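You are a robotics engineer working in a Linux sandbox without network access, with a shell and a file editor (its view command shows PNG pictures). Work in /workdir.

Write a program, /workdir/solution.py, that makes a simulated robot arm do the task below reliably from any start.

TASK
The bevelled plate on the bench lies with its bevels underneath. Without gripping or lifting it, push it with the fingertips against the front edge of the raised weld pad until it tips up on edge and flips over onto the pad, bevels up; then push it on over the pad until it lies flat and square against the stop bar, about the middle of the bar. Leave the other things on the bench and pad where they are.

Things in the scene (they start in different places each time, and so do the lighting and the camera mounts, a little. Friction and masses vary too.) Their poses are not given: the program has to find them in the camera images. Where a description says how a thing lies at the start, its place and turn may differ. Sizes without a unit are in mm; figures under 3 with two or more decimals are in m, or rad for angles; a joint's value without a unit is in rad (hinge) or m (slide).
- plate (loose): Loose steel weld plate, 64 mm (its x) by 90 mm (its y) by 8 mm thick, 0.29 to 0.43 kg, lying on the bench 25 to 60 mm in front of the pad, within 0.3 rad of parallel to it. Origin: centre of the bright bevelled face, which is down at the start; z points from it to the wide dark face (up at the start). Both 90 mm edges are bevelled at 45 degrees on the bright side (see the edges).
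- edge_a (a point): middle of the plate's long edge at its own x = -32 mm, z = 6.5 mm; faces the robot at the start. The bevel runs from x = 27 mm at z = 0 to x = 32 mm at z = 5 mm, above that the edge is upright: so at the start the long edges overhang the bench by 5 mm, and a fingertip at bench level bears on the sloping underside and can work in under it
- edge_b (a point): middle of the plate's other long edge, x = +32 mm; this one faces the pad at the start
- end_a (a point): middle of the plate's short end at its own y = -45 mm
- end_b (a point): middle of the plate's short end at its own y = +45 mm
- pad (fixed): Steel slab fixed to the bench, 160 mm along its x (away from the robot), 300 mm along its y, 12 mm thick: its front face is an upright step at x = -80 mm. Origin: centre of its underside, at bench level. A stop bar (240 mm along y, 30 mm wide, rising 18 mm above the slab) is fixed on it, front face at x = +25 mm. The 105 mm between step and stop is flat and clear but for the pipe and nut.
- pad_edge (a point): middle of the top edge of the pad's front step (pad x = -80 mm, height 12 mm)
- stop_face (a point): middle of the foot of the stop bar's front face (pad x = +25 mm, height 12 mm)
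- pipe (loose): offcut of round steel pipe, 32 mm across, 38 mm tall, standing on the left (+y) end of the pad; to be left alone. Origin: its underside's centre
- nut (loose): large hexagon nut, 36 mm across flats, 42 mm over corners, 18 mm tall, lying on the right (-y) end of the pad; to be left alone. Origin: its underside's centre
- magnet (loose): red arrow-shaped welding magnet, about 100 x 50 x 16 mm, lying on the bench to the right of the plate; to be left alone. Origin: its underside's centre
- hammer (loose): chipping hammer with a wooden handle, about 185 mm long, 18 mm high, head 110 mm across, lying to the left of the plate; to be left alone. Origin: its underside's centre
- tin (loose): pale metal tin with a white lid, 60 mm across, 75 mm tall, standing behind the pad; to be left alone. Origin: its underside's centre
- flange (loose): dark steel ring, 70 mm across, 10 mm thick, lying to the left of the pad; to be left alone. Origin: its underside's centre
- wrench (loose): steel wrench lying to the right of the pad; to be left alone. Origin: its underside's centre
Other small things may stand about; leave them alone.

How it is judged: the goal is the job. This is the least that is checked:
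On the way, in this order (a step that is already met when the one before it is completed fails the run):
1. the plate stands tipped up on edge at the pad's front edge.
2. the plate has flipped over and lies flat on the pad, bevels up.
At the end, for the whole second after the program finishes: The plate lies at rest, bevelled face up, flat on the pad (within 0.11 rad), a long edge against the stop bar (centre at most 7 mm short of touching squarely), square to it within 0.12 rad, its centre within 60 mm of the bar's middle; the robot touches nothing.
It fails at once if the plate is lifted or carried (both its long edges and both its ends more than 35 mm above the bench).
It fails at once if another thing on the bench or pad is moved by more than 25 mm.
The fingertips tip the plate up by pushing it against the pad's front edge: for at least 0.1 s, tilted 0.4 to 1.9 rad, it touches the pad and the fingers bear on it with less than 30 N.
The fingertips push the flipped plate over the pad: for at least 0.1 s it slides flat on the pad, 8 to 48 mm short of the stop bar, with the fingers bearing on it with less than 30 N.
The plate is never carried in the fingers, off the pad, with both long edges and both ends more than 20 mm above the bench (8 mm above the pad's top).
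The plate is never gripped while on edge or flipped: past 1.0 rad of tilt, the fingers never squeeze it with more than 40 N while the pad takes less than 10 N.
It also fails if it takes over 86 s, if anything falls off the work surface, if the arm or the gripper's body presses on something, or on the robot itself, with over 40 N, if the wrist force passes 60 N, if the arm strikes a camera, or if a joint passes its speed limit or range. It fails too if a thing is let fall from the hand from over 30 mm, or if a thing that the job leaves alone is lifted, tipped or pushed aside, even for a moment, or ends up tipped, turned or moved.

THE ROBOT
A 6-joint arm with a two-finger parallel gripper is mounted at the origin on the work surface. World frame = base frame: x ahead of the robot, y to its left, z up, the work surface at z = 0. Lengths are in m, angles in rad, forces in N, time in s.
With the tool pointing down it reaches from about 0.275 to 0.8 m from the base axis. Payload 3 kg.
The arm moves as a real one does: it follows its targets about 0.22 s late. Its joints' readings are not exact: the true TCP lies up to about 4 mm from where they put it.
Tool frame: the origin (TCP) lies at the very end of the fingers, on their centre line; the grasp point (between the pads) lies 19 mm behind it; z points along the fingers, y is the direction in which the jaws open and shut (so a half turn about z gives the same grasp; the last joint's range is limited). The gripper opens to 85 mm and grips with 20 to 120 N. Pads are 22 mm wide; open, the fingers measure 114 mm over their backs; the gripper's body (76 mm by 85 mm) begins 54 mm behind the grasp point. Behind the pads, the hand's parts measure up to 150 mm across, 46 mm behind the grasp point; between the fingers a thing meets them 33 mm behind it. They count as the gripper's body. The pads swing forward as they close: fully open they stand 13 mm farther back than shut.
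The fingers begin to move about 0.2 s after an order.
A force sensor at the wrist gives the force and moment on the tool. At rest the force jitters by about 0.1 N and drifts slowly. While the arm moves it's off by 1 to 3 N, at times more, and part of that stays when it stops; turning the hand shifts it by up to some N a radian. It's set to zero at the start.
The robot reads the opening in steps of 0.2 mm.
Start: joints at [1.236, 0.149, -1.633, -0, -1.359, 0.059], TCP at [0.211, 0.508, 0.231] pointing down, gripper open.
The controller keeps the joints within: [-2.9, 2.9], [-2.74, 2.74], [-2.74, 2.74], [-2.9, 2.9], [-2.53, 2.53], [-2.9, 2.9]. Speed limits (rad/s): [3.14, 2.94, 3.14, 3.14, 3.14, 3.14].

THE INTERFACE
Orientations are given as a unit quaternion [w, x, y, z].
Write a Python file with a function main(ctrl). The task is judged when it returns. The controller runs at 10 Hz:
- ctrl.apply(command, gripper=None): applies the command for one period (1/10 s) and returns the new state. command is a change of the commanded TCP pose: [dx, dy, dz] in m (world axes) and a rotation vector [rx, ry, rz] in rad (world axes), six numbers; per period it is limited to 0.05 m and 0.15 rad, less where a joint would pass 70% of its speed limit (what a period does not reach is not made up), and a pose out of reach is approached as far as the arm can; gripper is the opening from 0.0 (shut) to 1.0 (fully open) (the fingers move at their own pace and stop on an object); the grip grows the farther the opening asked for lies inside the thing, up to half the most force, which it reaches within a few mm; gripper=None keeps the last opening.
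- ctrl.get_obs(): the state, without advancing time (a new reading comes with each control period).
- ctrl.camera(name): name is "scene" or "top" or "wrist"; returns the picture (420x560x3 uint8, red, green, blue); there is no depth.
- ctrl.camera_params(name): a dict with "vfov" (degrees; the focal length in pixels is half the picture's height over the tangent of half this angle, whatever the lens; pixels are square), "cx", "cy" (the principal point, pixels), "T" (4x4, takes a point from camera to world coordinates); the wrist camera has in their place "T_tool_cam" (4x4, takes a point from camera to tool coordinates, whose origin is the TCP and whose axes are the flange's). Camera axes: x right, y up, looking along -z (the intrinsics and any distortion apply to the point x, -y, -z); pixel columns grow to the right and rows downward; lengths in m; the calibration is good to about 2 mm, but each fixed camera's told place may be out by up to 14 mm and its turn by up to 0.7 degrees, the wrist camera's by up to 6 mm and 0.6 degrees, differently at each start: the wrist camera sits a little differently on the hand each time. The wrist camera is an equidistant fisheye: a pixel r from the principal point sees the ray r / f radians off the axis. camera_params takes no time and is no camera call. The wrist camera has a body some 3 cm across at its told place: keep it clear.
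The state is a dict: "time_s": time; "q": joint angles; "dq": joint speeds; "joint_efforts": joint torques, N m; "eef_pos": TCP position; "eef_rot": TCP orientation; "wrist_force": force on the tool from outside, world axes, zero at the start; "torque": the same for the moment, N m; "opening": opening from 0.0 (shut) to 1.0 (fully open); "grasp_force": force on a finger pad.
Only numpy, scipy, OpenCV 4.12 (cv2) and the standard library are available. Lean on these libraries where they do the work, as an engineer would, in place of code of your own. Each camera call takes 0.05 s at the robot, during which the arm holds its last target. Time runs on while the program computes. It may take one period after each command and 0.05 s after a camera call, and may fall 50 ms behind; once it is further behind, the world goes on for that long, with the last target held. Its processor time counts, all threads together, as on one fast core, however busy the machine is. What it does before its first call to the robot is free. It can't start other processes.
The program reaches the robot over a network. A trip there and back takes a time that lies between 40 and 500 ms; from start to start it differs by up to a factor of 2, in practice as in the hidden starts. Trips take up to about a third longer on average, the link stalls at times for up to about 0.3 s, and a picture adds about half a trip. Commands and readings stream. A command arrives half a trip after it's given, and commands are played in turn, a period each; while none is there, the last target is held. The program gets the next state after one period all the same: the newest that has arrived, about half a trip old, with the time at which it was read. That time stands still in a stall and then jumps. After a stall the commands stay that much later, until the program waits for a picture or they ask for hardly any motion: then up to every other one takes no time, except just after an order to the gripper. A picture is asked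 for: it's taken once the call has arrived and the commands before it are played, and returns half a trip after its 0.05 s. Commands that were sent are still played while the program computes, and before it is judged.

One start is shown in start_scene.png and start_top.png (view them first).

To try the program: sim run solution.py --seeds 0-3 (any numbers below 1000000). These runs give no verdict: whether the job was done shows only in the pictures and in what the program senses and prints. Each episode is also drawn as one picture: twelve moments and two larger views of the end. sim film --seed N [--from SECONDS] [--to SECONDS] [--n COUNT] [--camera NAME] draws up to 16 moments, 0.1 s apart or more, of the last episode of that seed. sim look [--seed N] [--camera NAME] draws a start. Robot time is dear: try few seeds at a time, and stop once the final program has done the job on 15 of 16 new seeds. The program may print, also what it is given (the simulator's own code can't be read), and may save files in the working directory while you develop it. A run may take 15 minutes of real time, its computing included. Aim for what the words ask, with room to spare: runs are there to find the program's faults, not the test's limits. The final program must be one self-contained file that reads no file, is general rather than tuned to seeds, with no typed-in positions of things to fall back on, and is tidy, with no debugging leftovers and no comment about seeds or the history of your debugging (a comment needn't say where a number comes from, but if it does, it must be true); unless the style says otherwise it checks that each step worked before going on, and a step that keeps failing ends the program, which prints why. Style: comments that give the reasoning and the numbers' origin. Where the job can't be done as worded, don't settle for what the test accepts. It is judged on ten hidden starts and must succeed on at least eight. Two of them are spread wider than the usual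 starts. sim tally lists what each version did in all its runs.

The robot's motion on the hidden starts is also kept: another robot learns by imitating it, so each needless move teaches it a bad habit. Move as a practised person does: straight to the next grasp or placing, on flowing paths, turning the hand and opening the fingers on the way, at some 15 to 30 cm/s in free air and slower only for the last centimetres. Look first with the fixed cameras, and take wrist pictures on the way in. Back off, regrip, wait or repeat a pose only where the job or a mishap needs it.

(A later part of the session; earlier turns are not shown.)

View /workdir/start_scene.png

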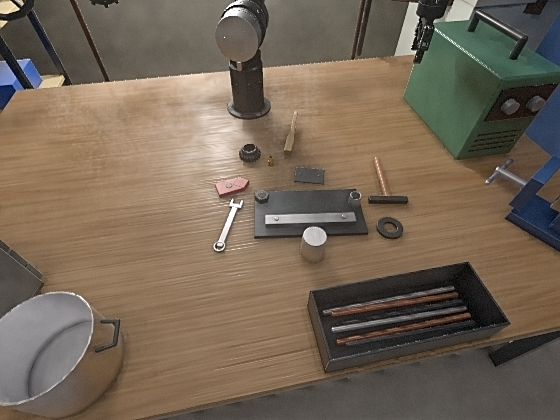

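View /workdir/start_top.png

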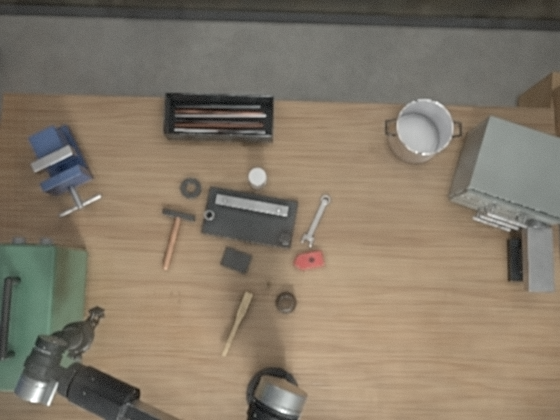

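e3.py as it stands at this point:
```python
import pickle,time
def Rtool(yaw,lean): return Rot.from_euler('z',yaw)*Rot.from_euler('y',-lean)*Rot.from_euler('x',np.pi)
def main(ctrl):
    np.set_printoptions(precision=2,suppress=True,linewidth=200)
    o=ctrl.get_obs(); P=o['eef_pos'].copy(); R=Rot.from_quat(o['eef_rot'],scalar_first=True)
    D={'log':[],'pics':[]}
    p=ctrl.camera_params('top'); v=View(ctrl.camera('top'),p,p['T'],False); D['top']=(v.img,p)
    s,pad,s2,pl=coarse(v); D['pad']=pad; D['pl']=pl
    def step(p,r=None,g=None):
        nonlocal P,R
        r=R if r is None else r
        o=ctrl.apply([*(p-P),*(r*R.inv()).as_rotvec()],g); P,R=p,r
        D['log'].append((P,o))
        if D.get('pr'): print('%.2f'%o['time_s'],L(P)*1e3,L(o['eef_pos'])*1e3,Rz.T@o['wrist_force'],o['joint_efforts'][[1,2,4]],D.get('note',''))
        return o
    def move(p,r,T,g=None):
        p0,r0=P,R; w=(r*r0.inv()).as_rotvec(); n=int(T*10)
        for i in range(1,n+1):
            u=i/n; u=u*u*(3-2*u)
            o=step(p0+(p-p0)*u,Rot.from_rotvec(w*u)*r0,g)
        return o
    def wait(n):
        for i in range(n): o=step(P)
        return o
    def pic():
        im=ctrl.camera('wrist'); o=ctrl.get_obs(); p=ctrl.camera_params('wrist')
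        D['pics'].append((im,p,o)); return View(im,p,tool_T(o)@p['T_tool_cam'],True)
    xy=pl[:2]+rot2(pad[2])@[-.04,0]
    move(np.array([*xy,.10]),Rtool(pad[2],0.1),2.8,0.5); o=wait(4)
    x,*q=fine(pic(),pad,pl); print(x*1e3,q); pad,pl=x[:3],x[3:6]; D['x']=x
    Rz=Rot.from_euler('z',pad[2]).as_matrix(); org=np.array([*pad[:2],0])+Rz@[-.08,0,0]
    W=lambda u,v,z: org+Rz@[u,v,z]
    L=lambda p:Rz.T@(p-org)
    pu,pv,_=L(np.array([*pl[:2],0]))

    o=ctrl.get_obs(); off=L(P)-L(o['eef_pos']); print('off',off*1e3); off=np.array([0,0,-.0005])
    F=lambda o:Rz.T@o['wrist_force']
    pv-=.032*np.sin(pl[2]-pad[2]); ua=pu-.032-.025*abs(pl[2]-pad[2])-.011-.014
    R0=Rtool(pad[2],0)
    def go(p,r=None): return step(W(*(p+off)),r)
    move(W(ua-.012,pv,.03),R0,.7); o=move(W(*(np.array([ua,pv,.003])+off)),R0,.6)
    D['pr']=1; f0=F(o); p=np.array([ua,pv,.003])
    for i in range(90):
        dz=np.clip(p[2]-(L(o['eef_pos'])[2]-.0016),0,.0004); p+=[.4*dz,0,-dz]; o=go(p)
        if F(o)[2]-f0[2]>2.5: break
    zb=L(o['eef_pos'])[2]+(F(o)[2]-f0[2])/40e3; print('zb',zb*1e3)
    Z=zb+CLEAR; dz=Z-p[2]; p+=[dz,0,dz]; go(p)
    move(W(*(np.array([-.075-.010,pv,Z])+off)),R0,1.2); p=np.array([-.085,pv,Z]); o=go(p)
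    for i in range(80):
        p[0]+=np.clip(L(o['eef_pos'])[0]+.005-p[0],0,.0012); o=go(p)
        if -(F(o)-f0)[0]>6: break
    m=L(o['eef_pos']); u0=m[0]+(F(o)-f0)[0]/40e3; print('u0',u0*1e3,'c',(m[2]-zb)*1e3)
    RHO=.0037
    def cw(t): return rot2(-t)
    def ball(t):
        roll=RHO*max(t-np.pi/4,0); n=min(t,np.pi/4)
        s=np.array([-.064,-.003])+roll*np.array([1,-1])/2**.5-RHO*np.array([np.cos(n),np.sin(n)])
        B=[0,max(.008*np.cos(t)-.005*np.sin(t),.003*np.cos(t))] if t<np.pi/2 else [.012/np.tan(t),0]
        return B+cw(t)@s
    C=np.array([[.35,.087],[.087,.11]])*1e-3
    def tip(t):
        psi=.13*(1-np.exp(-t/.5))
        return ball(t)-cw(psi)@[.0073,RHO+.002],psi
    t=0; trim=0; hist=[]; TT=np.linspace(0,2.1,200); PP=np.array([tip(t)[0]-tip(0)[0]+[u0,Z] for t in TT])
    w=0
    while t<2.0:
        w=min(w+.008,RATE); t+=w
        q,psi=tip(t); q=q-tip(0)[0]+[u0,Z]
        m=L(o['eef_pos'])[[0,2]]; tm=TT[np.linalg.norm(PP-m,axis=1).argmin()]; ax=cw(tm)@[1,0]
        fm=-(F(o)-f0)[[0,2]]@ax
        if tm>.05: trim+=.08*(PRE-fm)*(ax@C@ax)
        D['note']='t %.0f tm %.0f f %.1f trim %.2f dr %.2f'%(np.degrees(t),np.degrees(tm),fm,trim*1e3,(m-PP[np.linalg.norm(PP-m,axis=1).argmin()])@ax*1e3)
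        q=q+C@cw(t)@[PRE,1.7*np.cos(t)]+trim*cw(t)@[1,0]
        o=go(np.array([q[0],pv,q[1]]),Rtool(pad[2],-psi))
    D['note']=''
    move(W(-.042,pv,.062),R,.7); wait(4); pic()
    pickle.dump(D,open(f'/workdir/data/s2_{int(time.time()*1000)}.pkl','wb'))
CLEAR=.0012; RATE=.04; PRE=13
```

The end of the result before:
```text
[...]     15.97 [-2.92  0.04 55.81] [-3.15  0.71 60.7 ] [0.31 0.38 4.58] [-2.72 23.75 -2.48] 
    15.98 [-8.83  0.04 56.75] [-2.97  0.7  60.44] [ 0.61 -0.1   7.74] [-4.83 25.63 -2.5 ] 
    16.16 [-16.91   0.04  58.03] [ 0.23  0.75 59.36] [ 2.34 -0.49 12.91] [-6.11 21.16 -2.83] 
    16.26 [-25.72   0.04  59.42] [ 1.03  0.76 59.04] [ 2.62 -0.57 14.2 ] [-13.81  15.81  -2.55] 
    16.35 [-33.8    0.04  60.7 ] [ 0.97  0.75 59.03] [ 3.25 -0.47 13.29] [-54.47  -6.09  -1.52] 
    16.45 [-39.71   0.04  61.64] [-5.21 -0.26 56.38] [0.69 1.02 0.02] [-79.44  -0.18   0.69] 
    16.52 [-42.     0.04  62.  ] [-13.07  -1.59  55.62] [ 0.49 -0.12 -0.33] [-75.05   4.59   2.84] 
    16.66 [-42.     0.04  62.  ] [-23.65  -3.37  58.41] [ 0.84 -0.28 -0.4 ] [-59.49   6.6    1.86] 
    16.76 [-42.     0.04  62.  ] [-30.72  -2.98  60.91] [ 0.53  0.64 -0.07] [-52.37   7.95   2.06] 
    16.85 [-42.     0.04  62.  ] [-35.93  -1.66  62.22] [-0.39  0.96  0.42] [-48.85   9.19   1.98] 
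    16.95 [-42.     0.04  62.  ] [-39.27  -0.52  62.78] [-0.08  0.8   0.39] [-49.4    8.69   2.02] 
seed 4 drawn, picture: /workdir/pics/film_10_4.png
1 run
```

```bash
cd /workdir; sim film --seed 4 --from 15.4 --to 17.6 --n 12 --camera wrist; python3 - <<'E'
import pickle,glob,cv2
D=pickle.load(open(sorted(glob.glob('data/s2*'))[-1],'rb'))
cv2.imwrite('m.png',cv2.resize(D['pics'][-1][0][...,::-1],None,fx=2,fy=2,interpolation=cv2.INTER_CUBIC))
E
```

View /workdir/m.png

View /workdir/pics/part_4_4.png

```text
picture: /workdir/pics/part_4_4.png
```

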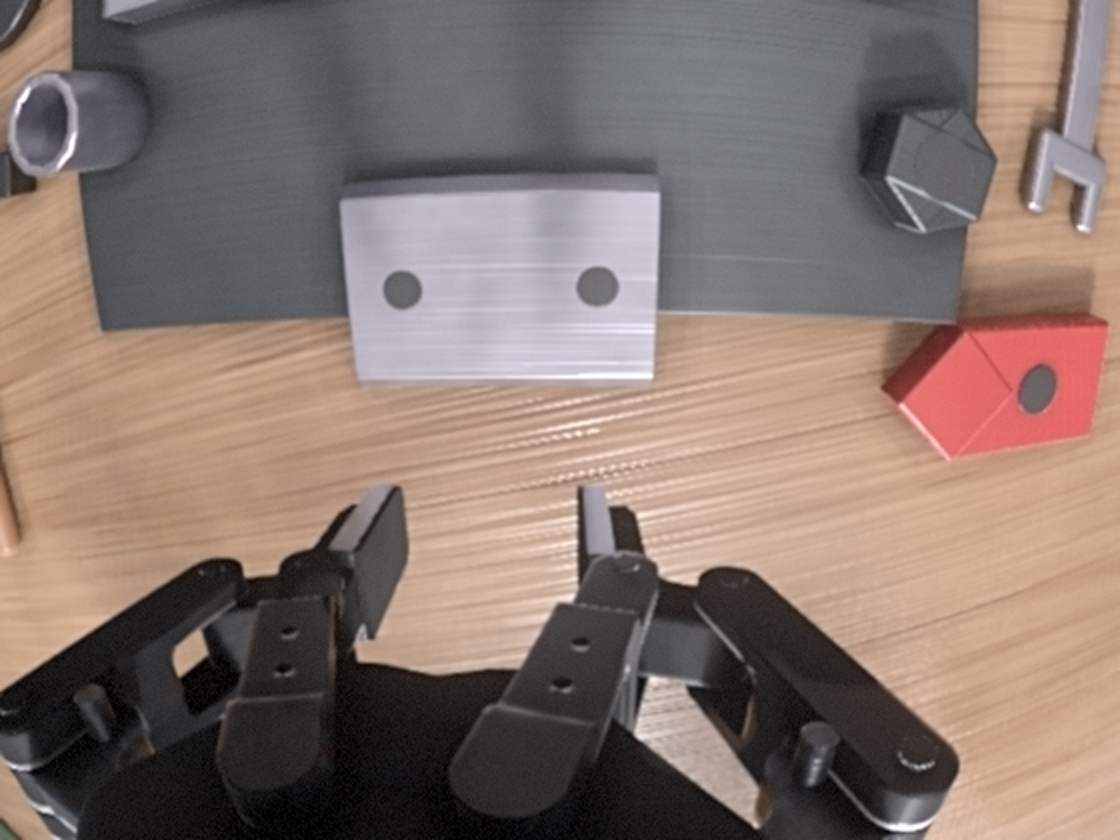

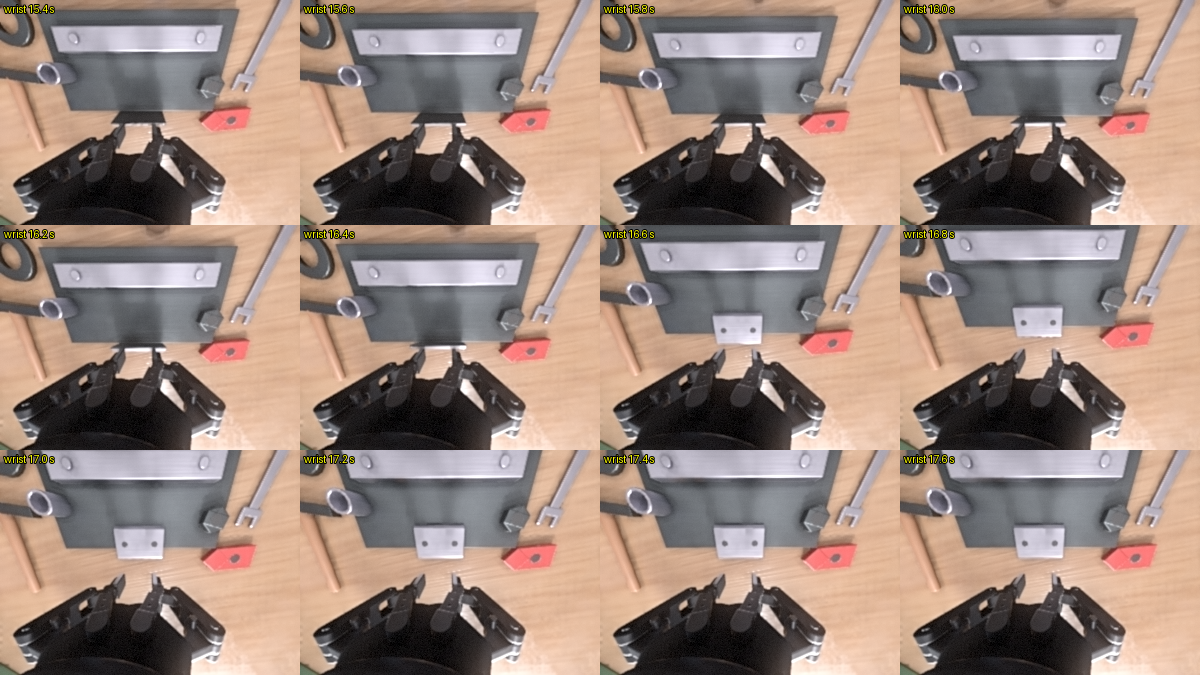

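```bash
cd /workdir; python3 - <<'E'
s=open('e3.py').read()
s=s.replace("-.0016),0,.0004)","-.0011),0,.0004)")
s=s.replace("if tm>.05: trim+=","if tm>.85: trim+=")
s=s.replace("        o=go(np.array([q[0],pv,q[1]]),Rtool(pad[2],-psi))\n","        o=go(np.array([q[0],pv,q[1]]),Rtool(pad[2],-psi))\n        if shots and t>shots[0]: shots.pop(0); o=wait(3); pic(); w=0\n")
s=s.replace("    w=0\n    while","    w=0; shots=[0.01,.7,1.15,1.55]\n    while")
s=s.replace("PRE=13","PRE=10").replace("CLEAR=.0012","CLEAR=.0008")
open('e3.py','w').write(s)
E
cat lib0.py lib1.py e3.py > probe4.py; sim run probe4.py --seeds 5; python3 - <<'E'
import pickle,glob,cv2,numpy as np
D=pickle.load(open(sorted(glob.glob('data/s2*'))[-1],'rb'))
t=[cv2.resize(p[0][205:295,160:350,::-1],None,fx=5,fy=5,interpolation=cv2.INTER_CUBIC) for p in D['pics']]
cv2.imwrite('m.png',np.vstack([np.hstack(t[i:i+2]) for i in (0,2,4)]))
E
```

View /workdir/m.png

```text
seed 5: ran (20.99 s, 0.33 s of it while the program computed)
  peaks (forces smoothed over 0.04 s; joint_speed as a share of its limit): {'wrist_N': 24.58, 'joint_speed': 0.17}
  printed:
    [ 669.85   84.27 -105.95  499.6    97.26 -359.93    2.6     0.15   -8.42] [np.float32(0.96547985), np.float64(1.0), np.int64(133)]
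    off [ 0.14 -0.37 -0.54]
    5.29 [-154.02    2.95    2.5 ] [-160.91    4.29    9.85] [ 0.3  -0.08 -0.37] [-0.34 26.64  2.23] 
    5.38 [-154.02    2.95    2.5 ] [-158.46    5.13    6.59] [ 0.19  0.32 -0.33] [-4.22 25.74  2.07] 
    5.49 [-154.02    2.95    2.5 ] [-156.32    4.57    3.96] [ 0.47 -0.3  -0.35] [-4.38 26.31  2.14] 
    5.59 [-153.97    2.95    2.36] [-155.23    3.98    3.32] [ 0.89 -0.15 -0.28] [-1.42 26.56  2.21] 
    5.69 [-153.81    2.95    1.96] [-154.48    3.61    3.26] [ 0.49 -0.42 -0.07] [ 0.23 26.54  2.23] 
    5.79 [-153.69    2.95    1.66] [-154.12    3.36    3.17] [ 0.61 -0.38  0.18] [ 0.81 26.63  2.26] 
    5.88 [-153.65    2.95    1.57] [-153.92    3.28    3.01] [ 0.34 -0.48  0.24] [ 0.98 26.65  2.31] 
    5.99 [-153.59    2.95    1.41] [-153.74    3.19    2.63] [ 0.51 -0.18  0.23] [ 0.33 26.64  2.27] 
    6.09 [-153.44    2.95    1.03] [-153.66    3.15    2.32] [ 0.57 -0.07 -0.09] [ 0.1  26.66  2.22] 
    6.19 [-153.31    2.95    0.72] [-153.6     3.16    2.14] [ 0.48 -0.33  0.06] [ 0.51 26.68  2.25] 
    6.28 [-153.24    2.95    0.54] [-153.48    3.19    1.95] [ 0.37 -0.08  0.  ] [ 0.73 26.71  2.26] 
    6.37 [-153.16    2.95    0.35] [-153.37    3.19    1.72] [ 0.53 -0.03 -0.07] [ 0.49 26.69  2.25] 
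    6.48 [-153.07    2.95    0.12] [-153.26    3.19    1.38] [ 0.57 -0.11  0.05] [ 0.14 26.61  2.25] 
    6.58 [-152.94    2.95   -0.22] [-153.17    3.2     1.15] [ 0.52 -0.03  0.18] [ 0.26 26.57  2.24] 
    6.68 [-152.84    2.95   -0.45] [-153.12    3.18    0.91] [ 0.58 -0.07  0.  ] [ 0.49 26.63  2.29] 
    6.78 [-152.75    2.95   -0.69] [-153.      3.2     0.68] [ 0.49 -0.23  0.07] [ 0.51 26.6   2.31] 
    6.88 [-152.66    2.95   -0.92] [-152.89    3.19    0.4 ] [ 0.58 -0.07 -0.16] [ 0.26 26.58  2.28] 
    6.97 [-152.54    2.95   -1.2 ] [-152.79    3.18    0.17] [ 0.51 -0.06 -0.04] [ 0.28 26.59  2.23] 
    7.09 [-152.45    2.95   -1.43] [-152.66    3.18   -0.11] [ 0.32 -0.22  0.04] [ 0.31 26.64  2.29] 
    7.18 [-152.34    2.95   -1.71] [-152.6     3.18   -0.35] [ 0.18 -0.14  0.02] [ 0.33 26.59  2.24] 
    7.29 [-152.25    2.95   -1.95] [-152.48    3.17   -0.61] [ 0.42 -0.33  0.04] [ 0.27 26.58  2.26] 
    7.39 [-152.14    2.95   -2.21] [-152.37    3.18   -0.86] [ 0.55 -0.5  -0.19] [ 0.25 26.54  2.3 ] 
    7.48 [-152.04    2.95   -2.46] [-152.27    3.2    -1.08] [ 0.48 -0.18  0.09] [ 0.24 26.59  2.28] 
    7.59 [-151.95    2.95   -2.68] [-152.17    3.18   -1.37] [ 0.43 -0.32 -0.05] [ 0.21 26.48  2.28] 
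    7.69 [-151.84    2.95   -2.97] [-152.04    3.2    -1.62] [ 0.22 -0.25 -0.09] [ 0.23 26.49  2.27] 
    7.78 [-151.74    2.95   -3.22] [-151.99    3.18   -1.86] [ 0.46 -0.35 -0.03] [ 0.19 26.49  2.25] 
    7.88 [-151.64    2.95   -3.46] [-151.88    3.18   -2.08] [ 0.38 -0.41 -0.1 ] [ 0.26 26.52  2.27] 
    7.98 [-151.55    2.95   -3.68] [-151.82    3.18   -2.22] [-3.34 -0.87  6.88] [ 1.89 25.96  2.62] 
    zb -2.050573241459796
    8.08 [-149.63    2.95   -1.75] [-151.79    3.19   -2.27] [-6.75 -1.75 13.77] [ 3.81 25.9   2.88] 
    8.18 [-148.36    2.95   -1.75] [-151.77    3.2    -2.31] [-10.55  -2.51  19.23] [ 5.3  26.66  2.98] 
    8.28 [-144.84    2.95   -1.75] [-151.37    3.3    -2.25] [-5.97 -2.36 12.26] [ 4.71 29.86  2.  ] 
    8.39 [-139.53    2.95   -1.75] [-149.36    3.62   -1.7 ] [ 0.53 -0.31 -0.42] [ 2.48 27.34  0.85] 
    8.47 [-132.87    2.95   -1.75] [-147.38    3.82   -1.41] [0.58 0.18 0.17] [ 4.58 28.36 -0.37] 
    8.58 [-125.32    2.95   -1.75] [-143.88    3.84   -1.46] [-1.39 -0.12  0.54] [ 5.47 31.01 -2.12] 
    8.68 [-117.31    2.95   -1.75] [-139.68    3.61   -1.38] [-1.24 -1.15 -0.82] [ 5.17 30.68 -1.55] 
    8.78 [-109.31    2.95   -1.75] [-134.17    3.62   -1.25] [-0.2  -0.66 -0.41] [ 4.25 30.3  -1.9 ] 
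    8.89 [-101.76    2.95   -1.75] [-126.06    3.55   -1.2 ] [-1.08 -0.73 -0.21] [ 2.86 29.96 -1.82] 
    8.98 [-95.1    2.95  -1.75] [-119.21    3.48   -1.21] [-3.94 -0.08  0.68] [ 1.6  29.58 -1.81] 
    9.09 [-89.79   2.95  -1.75] [-111.03    3.5    -1.21] [-2.56 -0.19  0.82] [ 0.01 29.05 -1.69] 
    9.18 [-86.27   2.95  -1.75] [-104.86    3.48   -1.22] [-2.39 -0.04  1.48] [-1.41 28.61 -1.68] 
    9.28 [-85.     2.95  -1.75] [-97.71   3.42  -1.22] [-3.16 -0.27  1.78] [-3.4  27.81 -1.51] 
    9.28 [-85.     2.95  -1.75] [-97.71   3.42  -1.22] [-3.16 -0.27  1.78] [-3.4  27.81 -1.51] 
    9.47 [-85.     2.95  -1.75] [-88.84   3.33  -1.27] [-3.63 -0.36  3.04] [-6.72 26.51 -1.25] 
    9.58 [-83.84   2.95  -1.75] [-86.63   3.28  -1.33] [-3.77 -0.18  3.07] [-6.48 26.98 -1.26] 
    9.69 [-82.64   2.95  -1.75] [-85.74   3.26  -1.33] [-2.93 -0.08  2.45] [-5.15 27.89 -1.34] 
    9.78 [-81.44   2.95  -1.75] [-85.35   3.28  -1.29] [-2.31 -0.49  1.32] [-3.78 28.92 -1.51] 
    9.89 [-80.35   2.95  -1.75] [-84.48   3.33  -1.26] [-2.18 -0.03  0.35] [-3.74 29.22 -1.96] 
    9.98 [-79.48   2.95  -1.75] [-83.47   3.37  -1.27] [-1.47 -0.04 -0.38] [-4.45 28.82 -1.92] 
    10.09 [-78.47   2.95  -1.75] [-82.6    3.28  -1.27] [-4.12 -0.41  0.79] [-4.88 28.97 -1.43] 
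    10.18 [-77.6    2.95  -1.75] [-82.45   3.14  -1.38] [-8.37  0.96  5.52] [-4.06 30.06 -0.09] 
    u0 -82.6789841127351 c 0.6679935974343606
    10.29 [-79.07   2.95  -0.21] [-82.37   3.07  -1.46] [-13.39   1.49   9.3 ] [-2.97 31.37  1.09] t 0 tm 0 f 9.2 trim 0.00 dr 0.23
    10.38 [-79.13   2.95   0.74] [-82.27   3.01  -1.49] [-17.23   2.23  12.99] [-2.18 32.23  2.05] t 1 tm 0 f 14.2 trim 0.00 dr 0.31
    10.48 [-79.13   2.95   0.74] [-82.24   2.94  -1.59] [-19.55   3.14  13.96] [-5.17 32.61  2.6 ] t 1 tm 0 f 14.2 trim 0.00 dr 0.31
    10.59 [-79.13   2.95   0.74] [-82.3    2.92  -1.41] [-15.99   2.98   6.73] [-8.42 34.28  1.6 ] t 1 tm 0 f 14.2 trim 0.00 dr 0.31
    10.68 [-79.13   2.95   0.74] [-82.38   2.86  -1.18] [-12.19   2.08  -1.95] [-9.16 35.39  0.85] t 1 tm 0 f 14.2 trim 0.00 dr 0.31
    11.07 [-79.15   2.95   1.22] [-82.39   2.72  -0.35] [-11.67   4.12  -1.77] [-9.8  34.72  0.6 ] t 2 tm 0 f 13.0 trim 0.00 dr 0.30
    11.16 [-79.19   2.95   2.17] [-82.36   2.69  -0.32] [-12.35   4.63  -1.89] [-9.47 35.51  0.39] t 3 tm 1 f 12.4 trim 0.00 dr 0.32
    11.28 [-79.21   2.95   3.59] [-82.36   2.69  -0.07] [-12.1    4.82  -2.15] [-7.59 35.52  0.24] t 4 tm 1 f 13.1 trim 0.00 dr 0.36
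    11.35 [-79.18   2.95   5.48] [-82.38   2.7    0.55] [-12.15   4.33  -2.  ] [-5.22 35.65  0.52] t 6 tm 1 f 12.9 trim 0.00 dr 0.40
    11.47 [-79.06   2.95   7.81] [-82.37   2.68   1.82] [-12.66   4.33  -1.56] [-7.58 35.81  0.43] t 8 tm 2 f 12.9 trim 0.00 dr 0.41
    11.57 [-78.84   2.95  10.12] [-82.36   2.67   2.99] [-11.81   4.29  -1.62] [-8.31 35.94  0.29] t 11 tm 3 f 13.4 trim 0.00 dr 0.45
    11.65 [-78.52   2.95  12.39] [-82.34   2.66   4.28] [-11.73   4.2   -0.97] [-8.09 35.76  0.35] t 13 tm 4 f 12.5 trim 0.00 dr 0.48
    11.77 [-78.1    2.95  14.63] [-82.2    2.66   6.73] [-12.91   3.6   -1.07] [-8.   35.43  0.53] t 15 tm 5 f 12.4 trim 0.00 dr 0.48
    11.87 [-77.58   2.95  16.84] [-81.97   2.64   8.98] [-12.61   3.21  -0.21] [-8.   35.43  0.61] t 17 tm 8 f 13.4 trim 0.00 dr 0.49
    11.97 [-76.97   2.95  19.  ] [-81.65   2.64  11.44] [-12.76   3.84   0.17] [-7.97 35.41  0.69] t 20 tm 10 f 13.2 trim 0.00 dr 0.48
    12.07 [-76.27   2.95  21.12] [-81.26   2.63  13.71] [-13.31   4.15   0.07] [-7.83 35.43  0.77] t 22 tm 12 f 13.3 trim 0.00 dr 0.45
    12.15 [-75.47   2.95  23.19] [-80.91   2.64  15.4 ] [-13.43   3.45   1.6 ] [-7.78 35.47  0.91] t 24 tm 15 f 13.7 trim 0.00 dr 0.41
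    12.28 [-74.58   2.95  25.21] [-80.3    2.62  18.13] [-13.84   3.6    1.76] [-7.55 35.57  1.06] t 27 tm 16 f 14.1 trim 0.00 dr 0.37
    12.37 [-73.61   2.95  27.18] [-79.74   2.62  20.13] [-14.32   3.19   2.49] [-7.39 35.63  1.24] t 29 tm 19 f 14.4 trim 0.00 dr 0.20
    12.47 [-72.54   2.95  29.09] [-79.09   2.62  22.23] [-14.79   3.67   2.96] [-7.25 35.82  1.49] t 31 tm 21 f 15.0 trim 0.00 dr 0.10
    12.55 [-71.39   2.95  30.94] [-78.47   2.62  23.98] [-16.02   3.01   3.46] [-7.06 35.9   1.64] t 33 tm 24 f 15.5 trim 0.00 dr -0.05
    12.67 [-70.16   2.95  32.74] [-77.56   2.62  26.32] [-16.81   2.6    4.88] [-6.76 36.1   1.89] t 36 tm 25 f 16.7 trim 0.00 dr -0.18
    12.77 [-68.84   2.95  34.46] [-76.72   2.64  28.28] [-17.92   3.36   6.44] [-6.44 36.15  2.16] t 38 tm 28 f 17.9 trim 0.00 dr -0.40
    12.88 [-67.44   2.95  36.13] [-75.71   2.62  30.37] [-19.16   3.32   7.19] [-6.07 36.4   2.57] t 40 tm 30 f 19.5 trim 0.00 dr -0.60
    12.97 [-67.44   2.95  36.13] [-72.71   2.56  32.59] [-15.19   1.13   7.5 ] [-5.16 33.2   1.35] t 40 tm 30 f 19.5 trim 0.00 dr -0.60
    13.07 [-67.44   2.95  36.13] [-71.4   2.4  34.4] [-13.79   1.85   7.88] [-5.8  32.08  1.32] t 40 tm 30 f 19.5 trim 0.00 dr -0.60
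    13.18 [-67.44   2.95  36.13] [-70.23   2.37  35.79] [-13.87   2.05   8.2 ] [-5.99 31.4   1.4 ] t 40 tm 30 f 19.5 trim 0.00 dr -0.60
    13.45 [-67.16   2.95  36.45] [-69.6    2.42  36.55] [-12.63   1.13   8.26] [-5.45 32.15  1.19] t 41 tm 40 f 16.5 trim 0.00 dr 0.23
    13.57 [-66.57   2.95  37.09] [-69.54   2.41  36.63] [-12.75   1.05   8.03] [-5.23 32.56  1.11] t 42 tm 41 f 15.6 trim 0.00 dr 0.21
    13.67 [-65.67   2.95  38.03] [-69.42   2.4   36.77] [-12.43   1.15   7.92] [-4.97 32.83  1.08] t 43 tm 41 f 15.5 trim 0.00 dr 0.20
    13.78 [-64.43   2.95  39.24] [-69.04   2.38  37.17] [-12.63   1.31   8.42] [-4.67 32.72  1.  ] t 45 tm 41 f 15.2 trim 0.00 dr 0.18
    13.87 [-62.81   2.95  40.96] [-68.45   2.39  37.8 ] [-12.73   1.38   8.88] [-4.25 32.84  1.05] t 47 tm 42 f 15.6 trim 0.00 dr 0.17
    13.97 [-61.13   2.95  42.61] [-67.38   2.31  38.87] [-12.58   1.86   9.48] [-3.85 32.7   0.99] t 50 tm 42 f 16.0 trim 0.00 dr 0.16
    14.06 [-59.39   2.95  44.19] [-66.29   2.43  39.95] [-11.84  -0.01   8.86] [-3.9  32.3   0.87] t 52 tm 44 f 16.2 trim 0.00 dr 0.16
    14.18 [-57.6    2.95  45.68] [-64.49   2.42  41.72] [-12.09   1.33   9.67] [-3.99 31.9   0.89] t 54 tm 45 f 15.2 trim 0.00 dr 0.12
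    14.26 [-55.74   2.95  47.09] [-63.02   2.42  43.11] [-11.39   0.75   9.83] [-3.69 31.51  0.86] t 56 tm 48 f 15.8 trim 0.00 dr 0.16
    14.37 [-53.87   2.95  48.47] [-60.88   2.42  44.92] [-10.6    0.26  10.16] [-3.46 30.88  0.63] t 59 tm 50 f 15.4 trim -0.05 dr 0.15
    14.47 [-51.93   2.95  49.76] [-58.54   2.45  46.65] [-8.58  0.17  9.16] [-3.83 29.92  0.23] t 61 tm 52 f 15.0 trim -0.10 dr 0.18
    14.57 [-49.94   2.95  50.94] [-56.48   2.42  48.08] [-7.9   0.49  9.88] [-3.51 29.83 -0.02] t 63 tm 55 f 12.9 trim -0.13 dr 0.28
    14.68 [-47.9    2.95  52.04] [-54.35   2.44  49.47] [-7.02  0.52  9.14] [-3.6 29.4 -0.4] t 66 tm 57 f 13.0 trim -0.15 dr 0.30
    14.75 [-45.82   2.95  53.04] [-52.74   2.47  50.5 ] [-6.26  0.87  8.67] [-3.65 29.16 -0.6 ] t 68 tm 59 f 11.9 trim -0.16 dr 0.32
    14.88 [-45.82   2.95  53.04] [-49.92   2.43  52.08] [-5.07  0.71  7.86] [-4.01 28.84 -0.97] t 68 tm 59 f 11.9 trim -0.16 dr 0.32
    14.97 [-45.82   2.95  53.04] [-47.89   2.4   53.11] [-3.99  0.78  7.17] [-5.26 27.82 -1.1 ] t 68 tm 59 f 11.9 trim -0.16 dr 0.32
    15.06 [-45.82   2.95  53.04] [-46.25   2.41  53.85] [-4.    1.16  7.15] [-6.92 26.68 -1.17] t 68 tm 59 f 11.9 trim -0.16 dr 0.32
    15.38 [-45.39   2.95  53.21] [-44.92   2.39  54.45] [-3.59  1.    6.39] [-5.9  27.84 -1.36] t 68 tm 68 f 8.4 trim -0.15 dr 0.22
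    15.49 [-44.54   2.95  53.56] [-44.89   2.39  54.46] [-3.53  1.05  6.3 ] [-5.77 28.   -1.44] t 69 tm 70 f 7.5 trim -0.14 dr 0.20
    15.60 [-43.25   2.95  54.06] [-44.77   2.38  54.52] [-3.44  1.26  5.91] [-5.22 28.44 -1.44] t 71 tm 70 f 7.4 trim -0.12 dr 0.20
    15.69 [-41.51   2.95  54.68] [-44.44   2.39  54.68] [-3.13  0.97  6.02] [-4.94 28.6  -1.56] t 72 tm 70 f 7.0 trim -0.10 dr 0.19
    15.79 [-39.32   2.95  55.37] [-43.72   2.41  54.95] [-3.04  0.94  5.78] [-4.66 28.74 -1.58] t 75 tm 70 f 7.0 trim -0.08 dr 0.17
    15.88 [-37.1    2.95  55.97] [-42.7    2.39  55.35] [-2.92  1.    5.83] [-4.49 28.8  -1.61] t 77 tm 71 f 6.7 trim -0.06 dr 0.18
    15.99 [-34.85   2.95  56.47] [-40.98   2.39  55.96] [-2.61  0.62  5.58] [-4.33 28.76 -1.74] t 79 tm 71 f 6.7 trim -0.04 dr 0.15
    16.10 [-32.59   2.95  56.88] [-38.79   2.4   56.67] [-1.96  0.83  5.96] [-4.69 28.35 -1.81] t 82 tm 73 f 6.3 trim -0.01 dr 0.14
    16.19 [-30.31   2.95  57.2 ] [-36.77   2.38  57.19] [-1.45  0.56  4.27] [-5.24 28.28 -1.98] t 84 tm 76 f 6.5 trim 0.01 dr 0.13
    16.29 [-28.02   2.95  57.41] [-34.78   2.58  57.57] [-0.71 -0.82  4.3 ] [-5.14 28.2  -1.92] t 86 tm 77 f 4.7 trim 0.05 dr 0.15
    16.40 [-25.72   2.95  57.53] [-32.79   2.68  57.67] [-0.8  -0.91  4.07] [-5.84 28.39 -2.01] t 88 tm 79 f 4.5 trim 0.08 dr 0.24
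    16.49 [-23.57   2.95  57.59] [-30.77   2.78  57.84] [-0.39 -0.4   3.87] [-6.34 28.53 -2.16] t 91 tm 81 f 4.3 trim 0.12 dr 0.54
    16.59 [-23.57   2.95  57.59] [-28.63   2.9   57.92] [-0.3  -0.35  3.23] [-6.66 28.54 -2.25] t 91 tm 81 f 4.3 trim 0.12 dr 0.54
    16.69 [-23.57   2.95  57.59] [-26.51   2.98  57.98] [-0.03 -0.25  2.48] [-7.58 27.93 -2.22] t 91 tm 81 f 4.3 trim 0.12 dr 0.54
    16.79 [-23.57   2.95  57.59] [-24.78   3.05  57.87] [-0.29 -0.8   3.21] [-11.37  27.27  -2.39] t 91 tm 81 f 4.3 trim 0.12 dr 0.54
    17.12 [-23.2    2.95  57.55] [-23.69   3.07  58.01] [-0.56 -0.8   2.21] [-9.34 28.83 -2.16] t 91 tm 88 f 3.2 trim 0.18 dr 1.31
    17.23 [-22.47   2.95  57.53] [-23.64   3.07  58.01] [-0.53 -0.67  1.77] [-9.18 29.16 -2.21] t 92 tm 89 f 2.2 trim 0.25 dr 1.23
    17.32 [-21.38   2.95  57.49] [-23.47   3.07  58.05] [-0.67 -0.63  1.75] [-8.84 29.35 -2.21] t 94 tm 89 f 1.8 trim 0.32 dr 1.23
    17.41 [-19.93   2.95  57.4 ] [-23.15   3.07  58.07] [-0.58 -0.6   1.57] [-8.48 29.57 -2.2 ] t 95 tm 90 f 1.7 trim 0.39 dr 1.22
    17.52 [-18.13   2.95  57.23] [-22.47   3.1   58.09] [-0.39 -0.82  1.78] [-7.97 29.6  -2.2 ] t 98 tm 90 f 1.6 trim 0.47 dr 1.19
    17.62 [-16.34   2.95  56.98] [-21.33   3.12  58.14] [-0.64 -0.92  2.16] [-7.46 29.46 -2.15] t 100 tm 91 f 1.8 trim 0.54 dr 1.22
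    17.73 [-14.57   2.95  56.63] [-19.9    3.14  58.13] [-0.32 -1.01  3.13] [-6.99 29.01 -2.16] t 102 tm 92 f 2.1 trim 0.61 dr 1.24
    17.82 [-12.83   2.95  56.2 ] [-18.21   3.17  58.09] [-0.8  -1.08  4.33] [-6.65 28.1  -2.14] t 105 tm 94 f 3.0 trim 0.68 dr 1.33
    17.93 [-11.12   2.95  55.69] [-16.2    3.22  58.01] [ 0.02 -1.6   6.02] [-6.22 27.27 -2.05] t 107 tm 96 f 4.1 trim 0.74 dr 1.40
    18.02 [-9.43  2.95 55.1 ] [-14.46   3.23  57.79] [ 0.52 -0.7   7.11] [-5.96 26.86 -2.13] t 109 tm 99 f 5.8 trim 0.79 dr 1.39
    18.12 [-7.78  2.95 54.45] [-12.64   3.32  57.37] [ 0.56 -0.24  0.8 ] [-7.07 27.62 -2.39] t 111 tm 100 f 6.9 trim 0.83 dr 1.43
    18.23 [-6.21  2.95 53.63] [-11.59   3.38  56.11] [ 0.01 -0.31  0.13] [-10.25  29.96  -2.59] t 114 tm 103 f 0.7 trim 0.95 dr 1.61
    18.31 [-4.7   2.95 52.72] [-10.57   3.49  55.36] [-0.08  0.07 -0.01] [-10.64  29.97  -2.53] t 116 tm 104 f -0.1 trim 1.08 dr 2.64
    18.43 [-6.76  2.95 53.23] [-8.33  3.56 54.79] [ 0.78 -0.08  0.17] [-10.11  29.28  -2.51] 
    18.52 [-12.09   2.95  54.56] [-6.83  3.56 54.19] [ 0.97 -0.45 -0.26] [-12.59  28.25  -2.51] 
    18.62 [-19.38   2.95  56.37] [-6.21  3.52 53.64] [ 0.53 -0.1   0.14] [-18.75  25.81  -2.4 ] 
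    18.73 [-27.32   2.95  58.35] [-6.26  3.54 53.6 ] [ 0.95 -0.09  0.52] [-64.88   1.    -1.46] 
    18.81 [-34.6    2.95  60.16] [-9.37  2.56 53.05] [ 1.33  0.2  -0.09] [-78.21  -0.23   0.05] 
    18.93 [-39.93   2.95  61.49] [-18.35  -0.28  54.53] [ 0.26  0.46 -0.39] [-67.8    5.51   2.67] 
    19.03 [-42.     2.95  62.  ] [-25.36  -0.55  57.71] [ 0.51  0.3  -0.25] [-59.07   6.47   1.86] 
    19.13 [-42.     2.95  62.  ] [-31.79   0.62  60.35] [ 0.34  0.15 -0.02] [-53.41   7.75   2.03] 
    19.22 [-42.     2.95  62.  ] [-36.11   1.54  61.77] [ 0.88 -0.21  0.08] [-50.34   8.77   2.02] 
    19.33 [-42.     2.95  62.  ] [-39.6    2.39  62.65] [ 0.44 -0.32 -0.23] [-50.64   8.3    2.03] 
    19.43 [-42.     2.95  62.  ] [-40.8    2.73  62.7 ] [ 0.85 -0.36  0.21] [-53.55   7.26   2.  ] 
seed 5 drawn, picture: /workdir/pics/film_11_5.png
1 run
```

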